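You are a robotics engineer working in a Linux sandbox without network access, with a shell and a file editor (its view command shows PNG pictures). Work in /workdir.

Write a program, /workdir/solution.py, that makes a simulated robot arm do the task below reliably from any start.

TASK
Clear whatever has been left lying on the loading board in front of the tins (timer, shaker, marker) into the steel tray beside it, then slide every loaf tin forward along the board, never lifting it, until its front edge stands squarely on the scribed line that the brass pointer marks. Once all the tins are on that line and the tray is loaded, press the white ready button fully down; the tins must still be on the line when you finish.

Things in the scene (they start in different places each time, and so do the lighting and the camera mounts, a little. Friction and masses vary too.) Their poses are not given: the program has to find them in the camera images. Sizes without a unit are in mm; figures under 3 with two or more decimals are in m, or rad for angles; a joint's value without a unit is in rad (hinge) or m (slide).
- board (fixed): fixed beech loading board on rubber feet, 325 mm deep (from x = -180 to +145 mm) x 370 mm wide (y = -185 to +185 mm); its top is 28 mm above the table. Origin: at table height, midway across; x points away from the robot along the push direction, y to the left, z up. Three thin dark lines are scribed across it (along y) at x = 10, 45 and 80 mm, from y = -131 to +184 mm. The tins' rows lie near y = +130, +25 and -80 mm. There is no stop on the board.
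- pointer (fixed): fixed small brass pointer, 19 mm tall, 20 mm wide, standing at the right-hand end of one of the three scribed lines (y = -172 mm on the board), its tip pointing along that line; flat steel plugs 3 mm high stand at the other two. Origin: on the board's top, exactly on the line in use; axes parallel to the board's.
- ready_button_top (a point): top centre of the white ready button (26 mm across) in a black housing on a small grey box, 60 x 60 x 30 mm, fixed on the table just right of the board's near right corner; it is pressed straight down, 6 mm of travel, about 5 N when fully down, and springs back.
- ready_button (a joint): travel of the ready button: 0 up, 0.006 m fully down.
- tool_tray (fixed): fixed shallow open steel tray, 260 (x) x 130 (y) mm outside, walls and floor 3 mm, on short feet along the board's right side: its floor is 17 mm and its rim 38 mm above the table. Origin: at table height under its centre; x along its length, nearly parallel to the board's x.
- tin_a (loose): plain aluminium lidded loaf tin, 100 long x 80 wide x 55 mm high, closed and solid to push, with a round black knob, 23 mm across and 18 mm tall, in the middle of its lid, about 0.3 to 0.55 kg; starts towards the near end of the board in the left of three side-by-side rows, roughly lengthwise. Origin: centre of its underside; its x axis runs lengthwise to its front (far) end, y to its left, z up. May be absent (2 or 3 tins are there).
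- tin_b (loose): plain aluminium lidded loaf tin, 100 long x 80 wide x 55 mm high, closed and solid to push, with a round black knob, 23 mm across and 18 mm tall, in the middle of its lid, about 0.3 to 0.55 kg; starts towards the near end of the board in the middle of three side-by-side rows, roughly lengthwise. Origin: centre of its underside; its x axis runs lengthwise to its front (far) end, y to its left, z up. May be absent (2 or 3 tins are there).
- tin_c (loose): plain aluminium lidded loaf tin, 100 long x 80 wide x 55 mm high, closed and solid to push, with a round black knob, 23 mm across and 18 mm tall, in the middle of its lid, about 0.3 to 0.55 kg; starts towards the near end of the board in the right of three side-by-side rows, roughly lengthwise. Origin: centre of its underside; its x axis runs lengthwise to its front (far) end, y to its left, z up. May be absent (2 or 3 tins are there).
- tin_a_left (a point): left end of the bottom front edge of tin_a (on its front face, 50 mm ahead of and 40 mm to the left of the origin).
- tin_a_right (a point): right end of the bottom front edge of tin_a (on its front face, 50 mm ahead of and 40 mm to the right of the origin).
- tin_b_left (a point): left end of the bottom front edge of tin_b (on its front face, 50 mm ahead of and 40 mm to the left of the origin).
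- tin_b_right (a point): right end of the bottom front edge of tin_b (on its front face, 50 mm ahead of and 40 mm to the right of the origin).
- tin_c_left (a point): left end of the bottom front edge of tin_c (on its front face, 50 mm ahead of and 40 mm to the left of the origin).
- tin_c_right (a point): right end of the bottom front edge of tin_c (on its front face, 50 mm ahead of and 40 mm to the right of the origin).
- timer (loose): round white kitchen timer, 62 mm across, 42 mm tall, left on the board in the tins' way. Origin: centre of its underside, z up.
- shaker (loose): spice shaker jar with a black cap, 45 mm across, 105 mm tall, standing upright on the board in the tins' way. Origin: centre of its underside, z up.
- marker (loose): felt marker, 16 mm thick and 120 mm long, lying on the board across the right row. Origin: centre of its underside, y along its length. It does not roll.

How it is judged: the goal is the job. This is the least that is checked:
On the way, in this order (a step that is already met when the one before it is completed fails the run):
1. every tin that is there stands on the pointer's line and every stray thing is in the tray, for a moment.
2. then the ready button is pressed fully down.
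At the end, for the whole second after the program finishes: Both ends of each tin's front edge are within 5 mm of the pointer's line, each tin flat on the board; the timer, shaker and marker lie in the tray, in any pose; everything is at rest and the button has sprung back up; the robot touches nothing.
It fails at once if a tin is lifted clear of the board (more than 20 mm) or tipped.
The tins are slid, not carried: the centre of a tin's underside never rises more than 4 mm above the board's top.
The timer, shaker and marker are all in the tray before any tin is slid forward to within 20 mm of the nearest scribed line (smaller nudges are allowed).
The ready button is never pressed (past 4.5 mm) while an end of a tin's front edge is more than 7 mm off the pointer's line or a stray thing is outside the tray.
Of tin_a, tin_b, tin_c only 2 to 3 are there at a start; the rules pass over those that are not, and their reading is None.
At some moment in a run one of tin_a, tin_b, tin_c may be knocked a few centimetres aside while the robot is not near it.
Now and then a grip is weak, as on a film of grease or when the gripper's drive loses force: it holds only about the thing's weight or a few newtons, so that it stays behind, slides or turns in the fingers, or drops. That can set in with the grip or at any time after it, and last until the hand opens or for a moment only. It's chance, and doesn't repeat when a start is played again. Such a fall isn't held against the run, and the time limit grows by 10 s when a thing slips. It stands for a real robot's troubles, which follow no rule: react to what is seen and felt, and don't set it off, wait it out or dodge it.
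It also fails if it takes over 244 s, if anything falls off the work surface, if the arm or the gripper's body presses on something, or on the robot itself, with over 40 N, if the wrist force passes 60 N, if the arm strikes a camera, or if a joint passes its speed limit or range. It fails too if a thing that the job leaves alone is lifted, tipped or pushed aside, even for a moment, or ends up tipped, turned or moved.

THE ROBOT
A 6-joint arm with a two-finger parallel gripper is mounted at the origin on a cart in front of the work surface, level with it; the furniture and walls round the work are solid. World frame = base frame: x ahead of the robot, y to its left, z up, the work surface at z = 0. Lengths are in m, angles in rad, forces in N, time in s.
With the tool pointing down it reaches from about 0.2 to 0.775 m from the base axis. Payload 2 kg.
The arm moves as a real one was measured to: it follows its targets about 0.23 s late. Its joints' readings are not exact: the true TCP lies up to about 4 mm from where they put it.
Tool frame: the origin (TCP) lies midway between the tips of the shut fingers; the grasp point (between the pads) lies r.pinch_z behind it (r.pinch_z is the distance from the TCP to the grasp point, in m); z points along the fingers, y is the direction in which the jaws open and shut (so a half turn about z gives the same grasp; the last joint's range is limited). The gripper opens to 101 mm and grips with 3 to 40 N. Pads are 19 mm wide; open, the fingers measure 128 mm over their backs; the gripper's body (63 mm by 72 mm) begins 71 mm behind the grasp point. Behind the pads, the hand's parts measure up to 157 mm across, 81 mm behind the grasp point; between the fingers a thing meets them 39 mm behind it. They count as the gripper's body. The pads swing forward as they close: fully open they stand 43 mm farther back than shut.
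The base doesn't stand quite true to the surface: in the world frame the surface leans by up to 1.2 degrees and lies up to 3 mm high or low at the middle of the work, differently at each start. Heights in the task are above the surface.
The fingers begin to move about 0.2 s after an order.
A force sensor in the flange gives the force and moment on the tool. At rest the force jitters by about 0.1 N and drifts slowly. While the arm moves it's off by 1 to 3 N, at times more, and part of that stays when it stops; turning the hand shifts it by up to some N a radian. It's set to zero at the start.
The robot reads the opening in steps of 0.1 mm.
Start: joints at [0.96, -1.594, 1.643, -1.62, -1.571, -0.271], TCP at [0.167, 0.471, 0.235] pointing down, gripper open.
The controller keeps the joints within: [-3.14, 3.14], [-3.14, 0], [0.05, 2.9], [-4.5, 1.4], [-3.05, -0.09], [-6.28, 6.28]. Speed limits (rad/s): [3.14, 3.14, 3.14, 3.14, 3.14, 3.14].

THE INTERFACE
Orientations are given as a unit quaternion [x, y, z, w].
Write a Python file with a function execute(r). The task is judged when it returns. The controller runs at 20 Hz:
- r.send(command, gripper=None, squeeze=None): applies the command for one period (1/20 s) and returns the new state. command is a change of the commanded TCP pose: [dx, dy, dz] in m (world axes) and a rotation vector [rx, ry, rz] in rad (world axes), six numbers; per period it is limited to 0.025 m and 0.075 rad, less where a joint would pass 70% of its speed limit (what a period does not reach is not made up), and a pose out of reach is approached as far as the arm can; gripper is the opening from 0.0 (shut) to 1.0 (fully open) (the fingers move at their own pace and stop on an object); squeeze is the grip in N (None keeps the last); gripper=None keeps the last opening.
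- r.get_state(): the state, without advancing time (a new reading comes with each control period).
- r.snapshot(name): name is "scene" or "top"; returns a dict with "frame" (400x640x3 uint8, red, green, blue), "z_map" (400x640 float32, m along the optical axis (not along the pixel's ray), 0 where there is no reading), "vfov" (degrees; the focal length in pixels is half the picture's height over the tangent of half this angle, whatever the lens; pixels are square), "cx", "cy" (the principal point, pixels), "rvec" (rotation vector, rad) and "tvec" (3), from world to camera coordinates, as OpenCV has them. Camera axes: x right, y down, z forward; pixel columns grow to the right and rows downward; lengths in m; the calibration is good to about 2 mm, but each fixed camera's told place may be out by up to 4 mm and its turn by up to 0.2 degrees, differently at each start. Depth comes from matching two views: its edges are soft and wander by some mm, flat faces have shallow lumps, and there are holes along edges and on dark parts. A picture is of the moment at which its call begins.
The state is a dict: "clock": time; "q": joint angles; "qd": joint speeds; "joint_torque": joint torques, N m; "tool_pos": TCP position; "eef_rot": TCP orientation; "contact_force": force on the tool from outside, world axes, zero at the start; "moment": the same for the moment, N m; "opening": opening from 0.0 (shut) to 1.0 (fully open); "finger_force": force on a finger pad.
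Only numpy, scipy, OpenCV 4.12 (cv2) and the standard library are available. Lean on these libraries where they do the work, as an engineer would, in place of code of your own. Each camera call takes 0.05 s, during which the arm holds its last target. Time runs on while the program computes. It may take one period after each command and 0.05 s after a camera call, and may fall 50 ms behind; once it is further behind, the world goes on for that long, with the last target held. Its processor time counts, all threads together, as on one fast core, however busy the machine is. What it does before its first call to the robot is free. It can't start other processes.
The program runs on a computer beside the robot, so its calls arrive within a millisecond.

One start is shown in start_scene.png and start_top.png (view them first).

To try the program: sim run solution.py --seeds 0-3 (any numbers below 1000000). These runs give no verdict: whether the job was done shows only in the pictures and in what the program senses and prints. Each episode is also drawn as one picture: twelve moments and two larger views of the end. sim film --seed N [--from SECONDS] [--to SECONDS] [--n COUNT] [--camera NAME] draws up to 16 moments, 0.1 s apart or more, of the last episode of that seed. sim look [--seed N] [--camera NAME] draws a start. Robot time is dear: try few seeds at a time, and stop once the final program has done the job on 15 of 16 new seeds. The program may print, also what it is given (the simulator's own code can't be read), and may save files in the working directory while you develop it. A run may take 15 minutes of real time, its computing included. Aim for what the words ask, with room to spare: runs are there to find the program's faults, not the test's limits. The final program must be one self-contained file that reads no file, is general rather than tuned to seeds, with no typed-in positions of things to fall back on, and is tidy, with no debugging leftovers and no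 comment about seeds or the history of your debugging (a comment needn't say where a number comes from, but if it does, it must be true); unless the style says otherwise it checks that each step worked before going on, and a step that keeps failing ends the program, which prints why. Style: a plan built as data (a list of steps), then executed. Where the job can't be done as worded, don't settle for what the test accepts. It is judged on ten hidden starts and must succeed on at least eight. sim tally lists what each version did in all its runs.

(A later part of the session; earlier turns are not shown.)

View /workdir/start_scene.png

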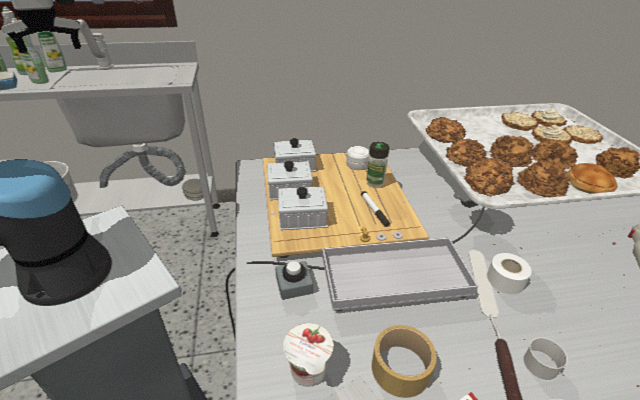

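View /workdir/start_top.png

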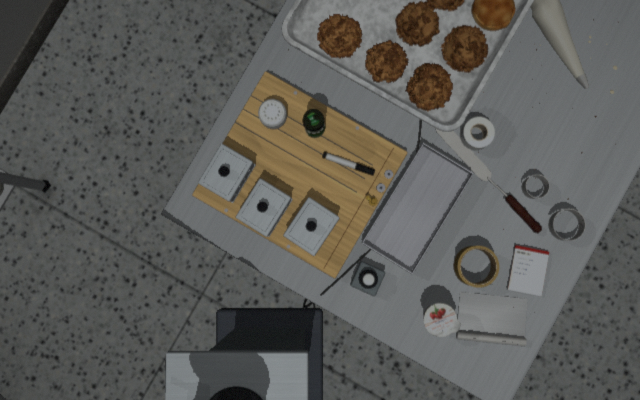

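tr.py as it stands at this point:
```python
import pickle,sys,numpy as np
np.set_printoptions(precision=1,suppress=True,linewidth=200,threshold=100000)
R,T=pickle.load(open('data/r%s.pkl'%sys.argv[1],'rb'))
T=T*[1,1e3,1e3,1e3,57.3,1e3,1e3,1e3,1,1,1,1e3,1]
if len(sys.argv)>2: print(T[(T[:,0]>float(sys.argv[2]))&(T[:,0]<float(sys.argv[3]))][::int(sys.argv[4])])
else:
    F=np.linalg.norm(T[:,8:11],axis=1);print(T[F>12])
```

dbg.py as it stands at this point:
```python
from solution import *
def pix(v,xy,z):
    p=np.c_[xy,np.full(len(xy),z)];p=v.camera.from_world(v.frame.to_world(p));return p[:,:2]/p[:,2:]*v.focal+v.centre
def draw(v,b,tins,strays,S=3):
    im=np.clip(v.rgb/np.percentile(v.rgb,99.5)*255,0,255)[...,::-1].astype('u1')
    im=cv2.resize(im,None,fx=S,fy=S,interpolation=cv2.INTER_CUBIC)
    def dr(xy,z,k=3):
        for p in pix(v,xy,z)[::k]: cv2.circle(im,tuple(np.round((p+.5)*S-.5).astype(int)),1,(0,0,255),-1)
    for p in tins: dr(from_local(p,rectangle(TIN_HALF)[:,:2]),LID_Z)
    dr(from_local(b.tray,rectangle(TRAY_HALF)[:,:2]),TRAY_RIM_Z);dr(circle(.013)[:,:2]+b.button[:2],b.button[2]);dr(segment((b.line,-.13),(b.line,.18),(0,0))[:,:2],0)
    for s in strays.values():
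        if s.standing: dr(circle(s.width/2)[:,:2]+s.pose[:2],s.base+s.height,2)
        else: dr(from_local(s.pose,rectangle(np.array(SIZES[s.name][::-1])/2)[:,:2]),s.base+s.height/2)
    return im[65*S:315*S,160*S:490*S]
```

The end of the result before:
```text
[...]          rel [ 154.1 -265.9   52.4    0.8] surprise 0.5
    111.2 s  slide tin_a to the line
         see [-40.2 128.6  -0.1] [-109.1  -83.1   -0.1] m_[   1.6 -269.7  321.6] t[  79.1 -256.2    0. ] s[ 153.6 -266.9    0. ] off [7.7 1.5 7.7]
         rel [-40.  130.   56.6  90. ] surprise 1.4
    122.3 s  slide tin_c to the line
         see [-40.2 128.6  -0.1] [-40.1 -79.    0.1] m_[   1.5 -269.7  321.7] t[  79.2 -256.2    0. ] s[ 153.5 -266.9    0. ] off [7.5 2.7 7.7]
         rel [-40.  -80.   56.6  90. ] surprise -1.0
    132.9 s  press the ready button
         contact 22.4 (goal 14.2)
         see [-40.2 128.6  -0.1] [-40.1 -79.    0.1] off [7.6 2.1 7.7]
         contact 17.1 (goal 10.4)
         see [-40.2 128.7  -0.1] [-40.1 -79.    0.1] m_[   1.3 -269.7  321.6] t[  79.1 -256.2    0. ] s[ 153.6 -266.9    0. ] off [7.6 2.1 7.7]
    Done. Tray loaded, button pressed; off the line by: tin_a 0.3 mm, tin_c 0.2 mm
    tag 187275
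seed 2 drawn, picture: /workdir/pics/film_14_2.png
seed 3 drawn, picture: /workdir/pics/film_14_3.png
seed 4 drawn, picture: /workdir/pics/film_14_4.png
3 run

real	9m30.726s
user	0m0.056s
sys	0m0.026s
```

View /workdir/pics/film_14_3.png

View /workdir/pics/film_14_2.png

```bash
cd /workdir; for t in 178839 185893 187275; do python3 tr.py $t; done; python3 tr.py 187275 24 30 4; python3 tr.py 187275 136 140 2
cat > t5.py <<'E'
from dbg import *
import pickle,sys
o=[]
for a in sys.argv[1:]:
    t,i=a.split(':');R,_=pickle.load(open('data/r%s.pkl'%t,'rb'));b=Bench(R[0]);v=View(R[int(i)],b.frame,b.depth_scale);h=v.heights();tins=find_tins(v,h);o.append(draw(v,b,tins,find_strays(v,b,h,tins)))
if len(o)%2:o.append(o[-1]*0)
cv2.imwrite('pics/o1.png',np.vstack([np.hstack(o[i:i+2]) for i in range(0,len(o),2)]))
E
python3 t5.py 178839:2 178839:4 185893:6 187275:1
```

View /workdir/pics/o1.png

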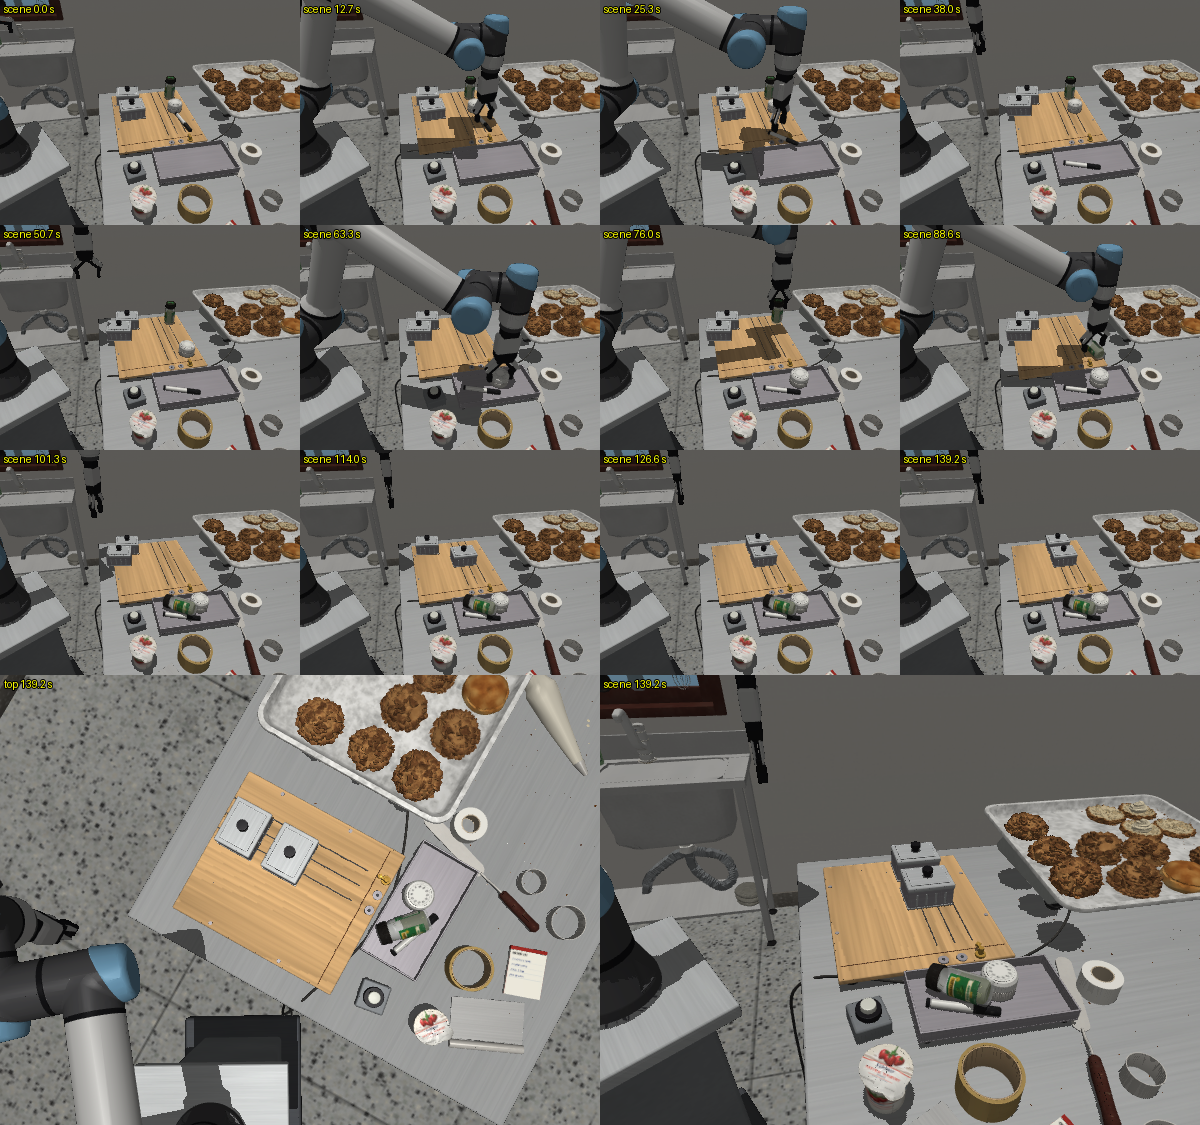

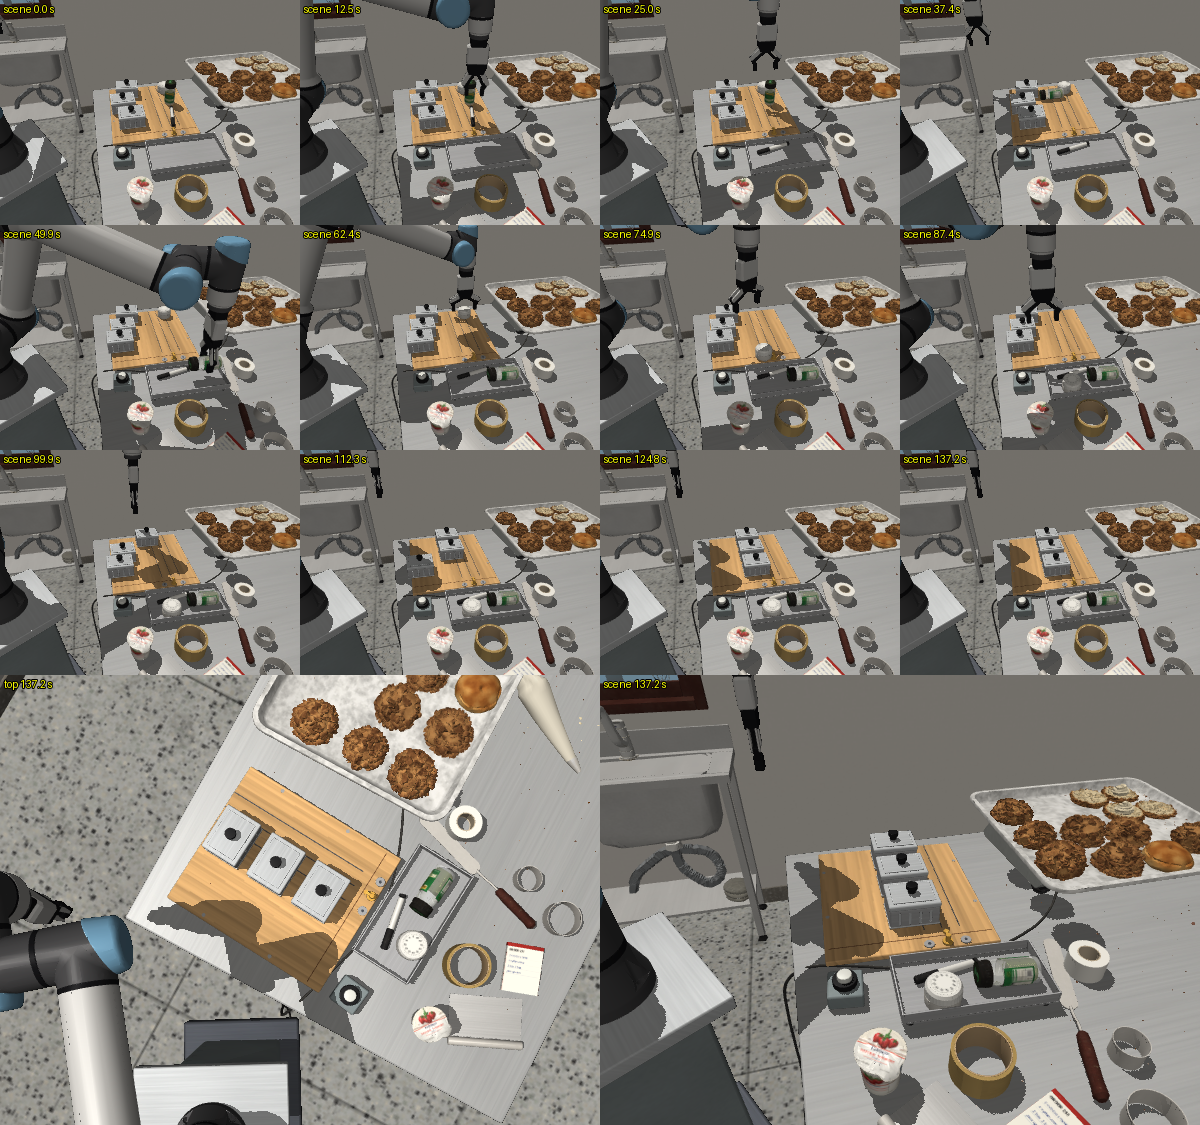

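```text
[[   7.5    0.   -40.    -1.2   90.     0.   -40.     0.5   -5.4   -0.5   11.3    0.     5.2]
 [   7.6    0.   -40.     1.5   90.     0.1  -40.     0.5   -8.7   -0.4   17.5    0.     8.5]
 [   7.6    0.   -40.     1.5   90.     0.1  -40.     0.5   -7.6   -0.8   14.1    0.     7. ]
 [  14.6   65.   -75.8    2.5  -11.9   65.   -75.8    2.5   -4.1    0.3   17.7   13.9   14.3]
 [  43.2   10.9   78.2    3.   -85.8   10.9   78.2    3.1   -3.2   -1.7   11.5   43.2   18.3]
 [  63.    78.4  128.     2.5    0.    78.5  128.     2.6   -4.4    0.1   17.9   60.4   16. ]
 [  67.9   26.2 -168.2   38.2   -0.4   26.3 -168.4   38.4   -5.1    0.7   20.    43.5   11.3]
 [  68.    26.2 -168.2   38.2   -0.4   26.4 -168.5   39.6  -18.3    2.5   43.1   39.1   21.4]
 [  68.    26.2 -168.2   38.2   -0.4   26.5 -168.1   40.3  -17.7    6.7   43.2   37.5   21.6]
 [  68.1   25.  -175.    38.2   -0.4   26.5 -168.1   40.5  -17.7    6.5   43.4   36.9   21.5]
 [  68.1   26.5 -168.1   40.5   -0.4   26.4 -168.4   40.6  -17.3    8.1   43.2   36.7   21.5]
 [  68.2   26.5 -168.1   40.5   -0.4   26.2 -168.9   40.7  -17.6    9.2   42.1   36.5   21. ]
 [  68.2   26.5 -168.1   40.5   -0.4   26.  -168.9   40.9  -18.5    8.4   40.    35.8   19.8]
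 [  68.3   26.5 -168.1   40.5   -0.4   25.9 -168.7   41.2  -19.4    7.4   38.2   35.    18.9]
 [  68.3   26.5 -168.1   40.5   -0.4   25.8 -168.5   41.4  -20.2    6.5   37.2   34.2   18.5]
 [  68.4   26.5 -168.1   40.5   -0.4   25.8 -168.3   41.6  -20.7    6.6   37.1   33.6   18.4]
 [  68.4   26.5 -168.1   40.5   -0.4   25.8 -168.2   41.8  -20.7    5.3   36.8   33.1   18.2]
 [  68.5   26.5 -168.1   40.5   -0.4   25.9 -168.1   41.9  -20.8    5.    37.4   32.8   18.3]
 [  68.5   26.5 -168.1   40.5   -0.4   25.9 -168.1   42.1  -20.7    5.3   37.2   32.5   18.3]
 [  68.6   26.5 -168.1   40.5   -0.4   25.9 -168.    42.1  -20.9    5.1   37.5   32.3   18.3]
 [  68.6   26.5 -168.1   40.5   -0.4   25.9 -168.    42.2  -20.9    5.2   37.4   32.1   18.3]
 [  68.7   26.5 -168.1   40.5   -0.4   25.9 -168.    42.2  -21.1    4.8   37.5   32.1   18.2]
 [  68.7   26.5 -168.1   40.5   -0.4   25.9 -168.    42.2  -21.     5.    38.1   32.    18.5]
 [  68.8   26.5 -168.1   40.5   -0.4   26.  -168.    42.3  -20.9    4.9   38.1   31.8   18.6]
 [  68.8   26.5 -168.1   40.5   -0.4   26.  -168.    42.3  -21.     4.8   38.2   31.8   18.6]
 [  68.9   26.5 -168.1   40.5   -0.4   26.  -168.    42.3  -20.9    5.1   38.1   31.8   18.6]
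 [  68.9   26.5 -168.1   40.5   -0.4   26.  -168.    42.3  -21.1    4.7   38.3   31.8   18.6]
 [  78.    10.  -149.8    2.5   40.    10.  -149.8    2.6   -4.2    0.5   14.4   60.4   18.1]
 [  95.   -97.7  129.7   56.5   85.8  -97.6  129.5   56.6   -0.3    4.4   11.5   22.2   11.3]
 [ 105.4 -124.6   21.8   56.5   92.2 -124.5   21.6   56.6   -1.6    3.5   11.4   22.2   11.6]
 [ 117.  -142.5  -64.3   56.5   90.3 -142.4  -64.5   56.6   -1.1    4.7   12.8   22.2   11.9]
 [ 131.7 -150.  -239.3   17.1   90.  -149.9 -239.4   18.7   -5.7    2.7   14.3    0.     7.3]
 [ 131.8 -149.9 -239.4   19.7   90.  -149.9 -239.4   18.6   -8.1    4.1   21.     0.    10.3]
 [ 131.8 -149.9 -239.4   19.7   90.  -149.8 -239.4   18.6   -8.8    4.    20.8    0.    10.3]
 [ 131.9 -149.9 -239.4   19.7   90.  -149.9 -239.4   18.7   -5.9    2.9   11.8    0.     5.9]]
[[   7.4    0.   -40.     2.8   90.     0.   -40.     1.7   -7.    -0.2   15.4    0.     7.5]
 [   7.4    0.   -40.     2.8   90.     0.   -40.     1.7   -5.9   -0.1   12.8    0.     6.2]
 [  13.7   87.2  -71.6    2.5   10.1   87.2  -71.6    2.5   -3.2    0.8   16.4   13.9   14.2]
 [  43.1   81.9   23.4    2.5    0.    82.    23.4    2.6   -4.1    0.1   12.7   60.7   16. ]
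 [  46.9   83.3 -111.    38.2   -0.8   84.  -111.2   39.3   -6.5   -0.4   21.5   19.2   11.3]
 [  46.9   83.3 -111.    38.2   -0.8   84.3 -111.3   40.     6.7    0.1   22.5   13.    11.4]
 [  47.    83.3 -111.    38.2   -0.8   84.7 -111.3   40.6    6.9   -0.3   24.1    6.6   11.9]
 [  47.    83.3 -111.    38.2   -0.8   84.9 -111.4   40.9   -4.7    0.3   31.3    1.6   17. ]
 [  47.    83.3 -111.    38.2   -0.8   84.9 -111.4   41.    -3.3   -0.    28.9    0.8   14.4]
 [  47.1   83.3 -111.    38.2   -0.8   84.9 -111.4   41.    -3.5   -0.    28.7    0.8   14.5]
 [  47.1   83.3 -111.    38.2   -0.8   84.9 -111.4   41.    -3.1    0.    28.3    0.8   14.5]
 [  47.2   83.3 -111.    38.2   -0.8   84.9 -111.4   41.    -3.2    0.3   28.3    0.8   14.5]
 [  47.2   83.3 -111.    38.2   -0.8   84.9 -111.4   41.    -3.4    0.    28.8    0.8   14.5]
 [  47.3   83.3 -111.    38.2   -0.8   84.9 -111.4   41.    -3.2    0.1   28.5    0.8   14.5]
 [  47.4   83.3 -111.    38.2   -0.8   84.9 -111.4   41.    -3.3    0.1   28.7    0.8   14.5]
 [  47.4   83.3 -111.    38.2   -0.8   84.9 -111.4   41.    -3.5   -0.1   28.9    0.8   14.5]
 [  47.5   83.3 -111.    38.2   -0.8   84.9 -111.4   41.    -3.     0.    28.8    0.8   14.5]
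 [  47.5   83.3 -111.    38.2   -0.8   84.9 -111.4   41.    -3.2    0.2   28.6    0.8   14.5]
 [  47.5   83.3 -111.    38.2   -0.8   84.9 -111.4   41.    -3.3    0.2   28.7    0.8   14.5]
 [  47.6   83.3 -111.    38.2   -0.8   84.9 -111.4   41.    -3.4    0.2   28.7    0.8   14.5]
 [  47.6   83.3 -111.    38.2   -0.8   85.  -111.4   40.7    2.7   -0.5   17.8    5.4    8.4]
 [  47.7   83.3 -111.    38.2   -0.8   84.8 -111.3   40.3    1.6    0.3   13.9   11.8    6.4]
 [  56.7   91.1 -102.7    2.5    0.    91.1 -102.7    2.6   -3.3    0.4   13.5   60.8   15.5]
 [  95.4    8.2 -262.8    1.7   48.3    8.3 -262.8    6.3   -4.7    2.    16.4   43.9   20.6]
 [  95.5    8.3 -262.8    7.3   48.3    8.7 -263.1    6.1   -6.8    3.1   26.6   43.9   21.5]
 [  95.5    8.3 -262.8    7.3   48.3    9.  -263.3    6.1   -7.1    3.    26.4   43.9   21.4]
 [  95.6    8.3 -262.8    7.3   48.3    9.  -263.2    6.3   -2.5    0.5   14.3   43.9   20.4]
 [ 104.3 -152.6   59.8   56.5   79.1 -152.5   60.    56.6   -2.9   -5.5   14.    22.2   12.3]
 [ 118.7 -109.7  136.1   56.5   83.1 -109.6  136.3   56.6   -3.4   -4.4   13.4   22.2   12.4]
 [ 133.4 -140.6 -264.1   16.3   90.  -140.6 -264.2   17.9   -4.8    2.6   12.5    0.     6.1]
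 [ 133.5 -140.6 -264.2   18.9   90.  -140.6 -264.2   17.8   -6.4    3.8   18.4    0.     9.1]
 [ 133.6 -140.6 -264.2   18.9   90.  -140.5 -264.2   17.8   -7.     4.3   18.7    0.     9.1]]
[[  13.1   54.7  -82.     2.5   10.7   54.7  -82.     2.5   -3.5    0.9   18.2   13.9   14.3]
 [  53.4   87.1   15.     2.5    0.    87.2   15.     2.6   -3.8   -1.5   16.9   60.4   16.4]
 [  57.4   85.6 -173.2   38.2    0.5   86.4 -173.2   39.3   -1.6    0.6   19.4   31.6   15.1]
 [  57.4   86.4 -173.2   39.3    0.5   86.7 -173.3   39.9   -1.4    0.2   17.3   29.    15. ]
 [  57.5   86.4 -173.2   39.3    0.5   86.7 -173.3   40.    -2.     0.1   16.3   28.6   14.8]
 [  57.5   86.4 -173.2   39.3    0.5   86.8 -173.3   40.2   -1.6    0.3   16.2   27.7   14.7]
 [  57.6   86.4 -173.2   39.3    0.5   86.9 -173.3   40.4   -1.8    0.4   15.3   27.    14.7]
 [  57.6   86.4 -173.2   39.3    0.5   87.  -173.3   40.5   -1.6    0.3   14.4   26.6   13.5]
 [  57.7   86.4 -173.2   39.3    0.5   87.1 -173.3   40.6   -1.5    0.5   14.1   26.1   13.7]
 [  57.7   86.4 -173.2   39.3    0.5   87.2 -173.3   40.7   -1.3    0.5   13.9   26.1   13.6]
 [  57.8   86.4 -173.2   39.3    0.5   87.2 -173.3   40.7   -1.1    0.5   13.6   26.1   13.5]
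 [  57.8   86.4 -173.2   39.3    0.5   87.2 -173.3   40.7   -1.1    0.3   13.2   26.1   13.4]
 [  57.9   86.4 -173.2   39.3    0.5   87.2 -173.3   40.7   -2.     0.6   15.1   25.9   13.7]
 [  57.9   86.4 -173.2   39.3    0.5   87.3 -173.3   40.8   -0.9    0.4   13.5   25.7   13.5]
 [  58.    86.4 -173.2   39.3    0.5   87.3 -173.3   40.8   -1.2    0.3   13.6   25.7   13.5]
 [  58.    86.4 -173.2   39.3    0.5   87.3 -173.3   40.8   -1.1    0.5   13.6   25.7   13.5]
 [  58.1   86.4 -173.2   39.3    0.5   87.3 -173.3   40.8   -0.8    0.2   13.5   25.7   13.5]
 [  58.1   86.4 -173.2   39.3    0.5   87.3 -173.3   40.8   -1.     0.2   13.3   25.7   13.5]
 [  58.2   86.4 -173.2   39.3    0.5   87.3 -173.3   40.8   -0.6    0.5   13.    25.7   13.5]
 [  58.2   86.4 -173.2   39.3    0.5   87.3 -173.3   40.8   -1.     0.4   13.4   25.7   13.5]
 [  67.7   99.4 -156.6    2.5  -50.    99.4 -156.6    2.6   -1.3    1.    13.5   60.3   19.3]
 [ 116.7 -112.   129.3   56.5   88.4 -111.9  129.5   56.6   -1.9   -8.4   13.1   22.2   11.9]
 [ 126.9 -109.1  -83.1   56.5   89.9 -109.   -83.3   56.6   -0.8    7.2   12.2   22.2   11.7]
 [ 140.4 -141.4 -249.    18.1   90.  -141.3 -249.    17.    -6.1    2.6   16.3    0.     8.3]
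 [ 140.5 -141.4 -249.    18.1   90.  -141.3 -249.    17.    -6.4    2.5   15.8    0.     8.2]]
[[  24.    11.7 -248.1  135.    21.9    8.6 -242.3  135.5    0.3    2.     0.4   43.9    0. ]
 [  24.2   11.7 -248.1  123.2   21.9   11.2 -247.   134.5   -0.9    0.8   -0.    43.9    0. ]
 [  24.4   11.7 -248.1   82.9   21.9   12.  -248.   120.5   -0.1    0.7   -0.1   43.9    0. ]
 [  24.6   11.7 -248.1   36.7   21.9   12.5 -248.3   84.9   -1.3    0.4    0.2   43.9    0. ]
 [  24.8   11.7 -248.1    8.4   21.9   12.4 -248.3   42.8   -0.3    0.     0.3   43.9    0. ]
 [  25.    11.7 -248.1    7.    21.9   11.8 -248.1   16.     0.4   -0.5   -1.3   43.9    0. ]
 [  25.2   11.7 -248.1    5.9   21.9   11.7 -248.1    8.7   -0.2   -0.4    0.3   43.9    0. ]
 [  25.4   11.7 -248.1    1.5   21.9   11.7 -248.1    5.8   -0.1   -0.5   -0.    43.9    0. ]
 [  25.6   11.7 -248.1   -2.9   21.9   11.7 -248.1    1.9    0.1   -0.2   -0.2   43.9    0. ]
 [  25.8   11.7 -248.1   -7.3   21.9   11.7 -248.1   -2.4    0.1   -0.9   -0.2   43.9    0. ]
 [  26.    11.7 -248.1   -8.5   21.9   11.7 -248.1   -6.5    0.4   -0.1    0.6   43.9    0. ]
 [  26.2   11.7 -248.1   -8.5   21.9   11.7 -248.1   -8.1    0.1   -0.1    0.3   43.9    0. ]
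 [  26.4   11.7 -248.1   -8.5   21.9   11.7 -248.1   -8.4    0.2   -0.5   -0.1   43.9    0. ]
 [  26.6   11.7 -248.1   -8.5   21.9   11.7 -248.1   -8.5   -0.2   -0.7    0.    19.9    0. ]
 [  26.8   11.7 -248.1   -8.5   21.9   11.8 -248.1   -8.4   -0.3   -0.6    1.2   14.4   20.4]
 [  27.    11.7 -248.1   -1.9   21.9   11.6 -248.1   -7.9   -0.2   -0.3   -0.1   15.     0.6]
 [  27.2   11.7 -248.1   12.5   21.9   11.7 -248.1   -1.4   -0.4   -0.6   -0.2   15.     0.5]
 [  27.4   11.7 -248.1   26.9   21.9   11.7 -248.1   11.4   -0.4   -0.7   -1.4   15.     0.6]
 [  27.6   11.8 -248.1   18.4   21.9   12.  -248.2   23.9   -0.3   -1.3    0.9    0.     0. ]
 [  27.8   11.8 -248.1   18.4   21.9   11.8 -248.1   20.4    0.    -0.9    0.5   -0.     0. ]
 [  28.    11.8 -248.1   18.4   21.9   11.8 -248.1   18.8   -0.3   -0.8    0.1   -0.     0. ]
 [  28.2   11.8 -248.1   18.4   21.9   11.8 -248.1   18.5   -0.1   -0.1   -0.    -0.     0. ]
 [  28.4   11.8 -248.1   18.4   21.9   11.8 -248.1   18.4   -0.    -0.    -0.3    5.1    0. ]
 [  28.6   11.8 -248.1   18.4   21.9   11.8 -248.1   18.4   -0.1   -0.2    0.3   29.5    0. ]
 [  28.8   11.8 -248.1   19.4   21.9   11.8 -248.1   18.4    0.1   -0.2    0.1   29.9    0. ]
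 [  29.    11.8 -248.1   40.4   21.9   11.7 -248.1   21.7   -0.4    0.2   -0.3   29.9    0. ]
 [  29.2   11.8 -248.1   76.7   21.9   11.9 -248.2   40.8    0.7   -1.    -2.1   29.9    0. ]
 [  29.4   11.8 -248.1  113.    21.9   12.3 -248.3   73.6   -0.1    1.8    0.6   29.9    0. ]
 [  29.6   11.8 -248.1  134.    21.9   12.4 -248.3  107.5    0.7    0.9   -0.7   29.9    0. ]
 [  29.8    8.3 -241.8  135.5   21.9   12.  -248.   128.2   -0.7   -1.9    0.3   29.9    0. ]]
[[ 136.  -141.5 -248.9   57.    90.  -140.8 -249.2  101.7    1.    -0.1    1.4   -0.     0. ]
 [ 136.1 -141.5 -248.9   40.6   90.  -140.6 -249.3   81.9    0.7    0.3    0.3   -0.     0. ]
 [ 136.2 -141.5 -248.9   34.2   90.  -140.7 -249.3   62.9    0.6    0.1   -0.1   -0.     0. ]
 [ 136.3 -141.5 -248.9   34.2   90.  -141.1 -249.1   48.5   -0.7   -1.    -0.6   -0.     0. ]
 [ 136.4 -141.5 -248.9   34.2   90.  -141.3 -249.    40.7   -0.7   -0.4    0.2   -0.     0. ]
 [ 136.5 -141.5 -248.9   34.2   90.  -141.4 -249.    37.1   -0.3    0.4    0.4   -0.     0. ]
 [ 136.6 -141.5 -248.9   33.6   90.  -141.4 -249.    35.4    0.2   -0.5   -0.4   -0.     0. ]
 [ 136.7 -141.5 -248.9   33.    90.  -141.4 -248.9   34.5   -0.    -0.5    0.    -0.     0. ]
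 [ 136.8 -141.5 -248.9   32.4   90.  -141.5 -248.9   33.8   -0.1   -0.7   -0.1   -0.     0. ]
 [ 136.9 -141.5 -248.9   31.8   90.  -141.5 -248.9   33.2    0.6   -0.6   -0.4   -0.     0. ]
 [ 137.  -141.5 -248.9   31.2   90.  -141.5 -248.9   32.5    0.6   -0.3   -0.8   -0.     0. ]
 [ 137.1 -141.5 -248.9   30.6   90.  -141.5 -249.    31.9   -0.1   -0.4   -0.2   -0.     0. ]
 [ 137.2 -141.5 -248.9   30.    90.  -141.5 -248.9   31.3    0.4   -0.2   -0.3   -0.     0. ]
 [ 137.3 -141.5 -248.9   29.4   90.  -141.5 -248.9   30.7    0.    -0.4   -0.5   -0.     0. ]
 [ 137.4 -141.5 -248.9   28.8   90.  -141.5 -248.9   30.1    0.1   -0.4   -0.3   -0.     0. ]
 [ 137.5 -141.5 -248.9   28.2   90.  -141.5 -248.9   29.5   -0.1   -0.8   -0.5   -0.     0. ]
 [ 137.6 -141.5 -248.9   27.6   90.  -141.5 -248.9   28.9   -0.3   -0.2   -0.1   -0.     0. ]
 [ 137.7 -141.5 -248.9   27.    90.  -141.5 -248.9   28.3    0.1   -0.3   -0.3   -0.     0. ]
 [ 137.8 -141.5 -248.9   26.4   90.  -141.5 -248.9   27.7   -0.3   -0.2   -0.3   -0.     0. ]
 [ 137.9 -141.5 -248.9   25.8   90.  -141.5 -248.9   27.1    0.    -0.4   -0.2   -0.     0. ]
 [ 138.  -141.5 -248.9   25.2   90.  -141.5 -248.9   26.5    0.3   -0.3   -0.2   -0.     0. ]
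 [ 138.1 -141.5 -248.9   24.6   90.  -141.5 -248.9   25.9    0.3   -0.4   -0.    -0.     0. ]
 [ 138.2 -141.5 -248.9   24.    90.  -141.5 -248.9   25.3    0.5   -0.5   -0.2   -0.     0. ]
 [ 138.3 -141.5 -248.9   23.4   90.  -141.5 -248.9   24.7    0.3   -0.4   -0.3   -0.     0. ]
 [ 138.4 -141.5 -248.9   22.8   90.  -141.5 -248.9   24.1    0.3   -0.6    0.1   -0.     0. ]
 [ 138.5 -141.5 -248.9   22.2   90.  -141.5 -248.9   23.5    0.2   -0.7   -0.5   -0.     0. ]
 [ 138.6 -141.5 -248.9   21.6   90.  -141.4 -249.    23.    -0.5   -0.2    1.     0.     0.8]
 [ 138.7 -141.5 -248.9   21.    90.  -141.4 -248.9   22.4   -0.2    0.1    1.2    0.     0.9]
 [ 138.8 -141.4 -248.9   23.4   90.  -141.4 -248.9   22.    -0.    -0.3    1.3    0.     1. ]
 [ 138.9 -141.4 -248.9   23.4   90.  -141.5 -248.9   22.5   -1.    -0.4    2.     0.     0.9]
 [ 139.1 -141.4 -248.9   23.1   90.  -141.4 -248.9   23.2   -0.6   -0.4    1.1    0.     0.7]
 [ 139.2 -141.4 -248.9   22.5   90.  -141.4 -248.9   23.2   -0.7   -0.2    1.2    0.     0.7]
 [ 139.3 -141.4 -248.9   21.9   90.  -141.4 -248.9   23.    -0.4   -0.6    1.1    0.     0.8]
 [ 139.4 -141.4 -248.9   21.3   90.  -141.4 -248.9   22.5   -0.8   -0.1    1.6    0.     0.9]
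 [ 139.5 -141.4 -248.9   20.7   90.  -141.4 -248.9   22.    -0.7   -0.2    1.7    0.     1. ]
 [ 139.6 -141.4 -248.9   20.1   90.  -141.4 -248.9   21.5   -0.8   -0.3    1.7    0.     1.2]
 [ 139.7 -141.4 -248.9   19.5   90.  -141.4 -248.9   20.9   -1.2    0.     2.2    0.     1.4]
 [ 139.8 -141.4 -248.9   18.9   90.  -141.4 -248.9   20.3   -1.3    0.5    2.9    0.     1.5]
 [ 139.9 -141.4 -248.9   18.3   90.  -141.4 -248.9   19.7   -1.6    0.1    3.1    0.     1.7]]
```

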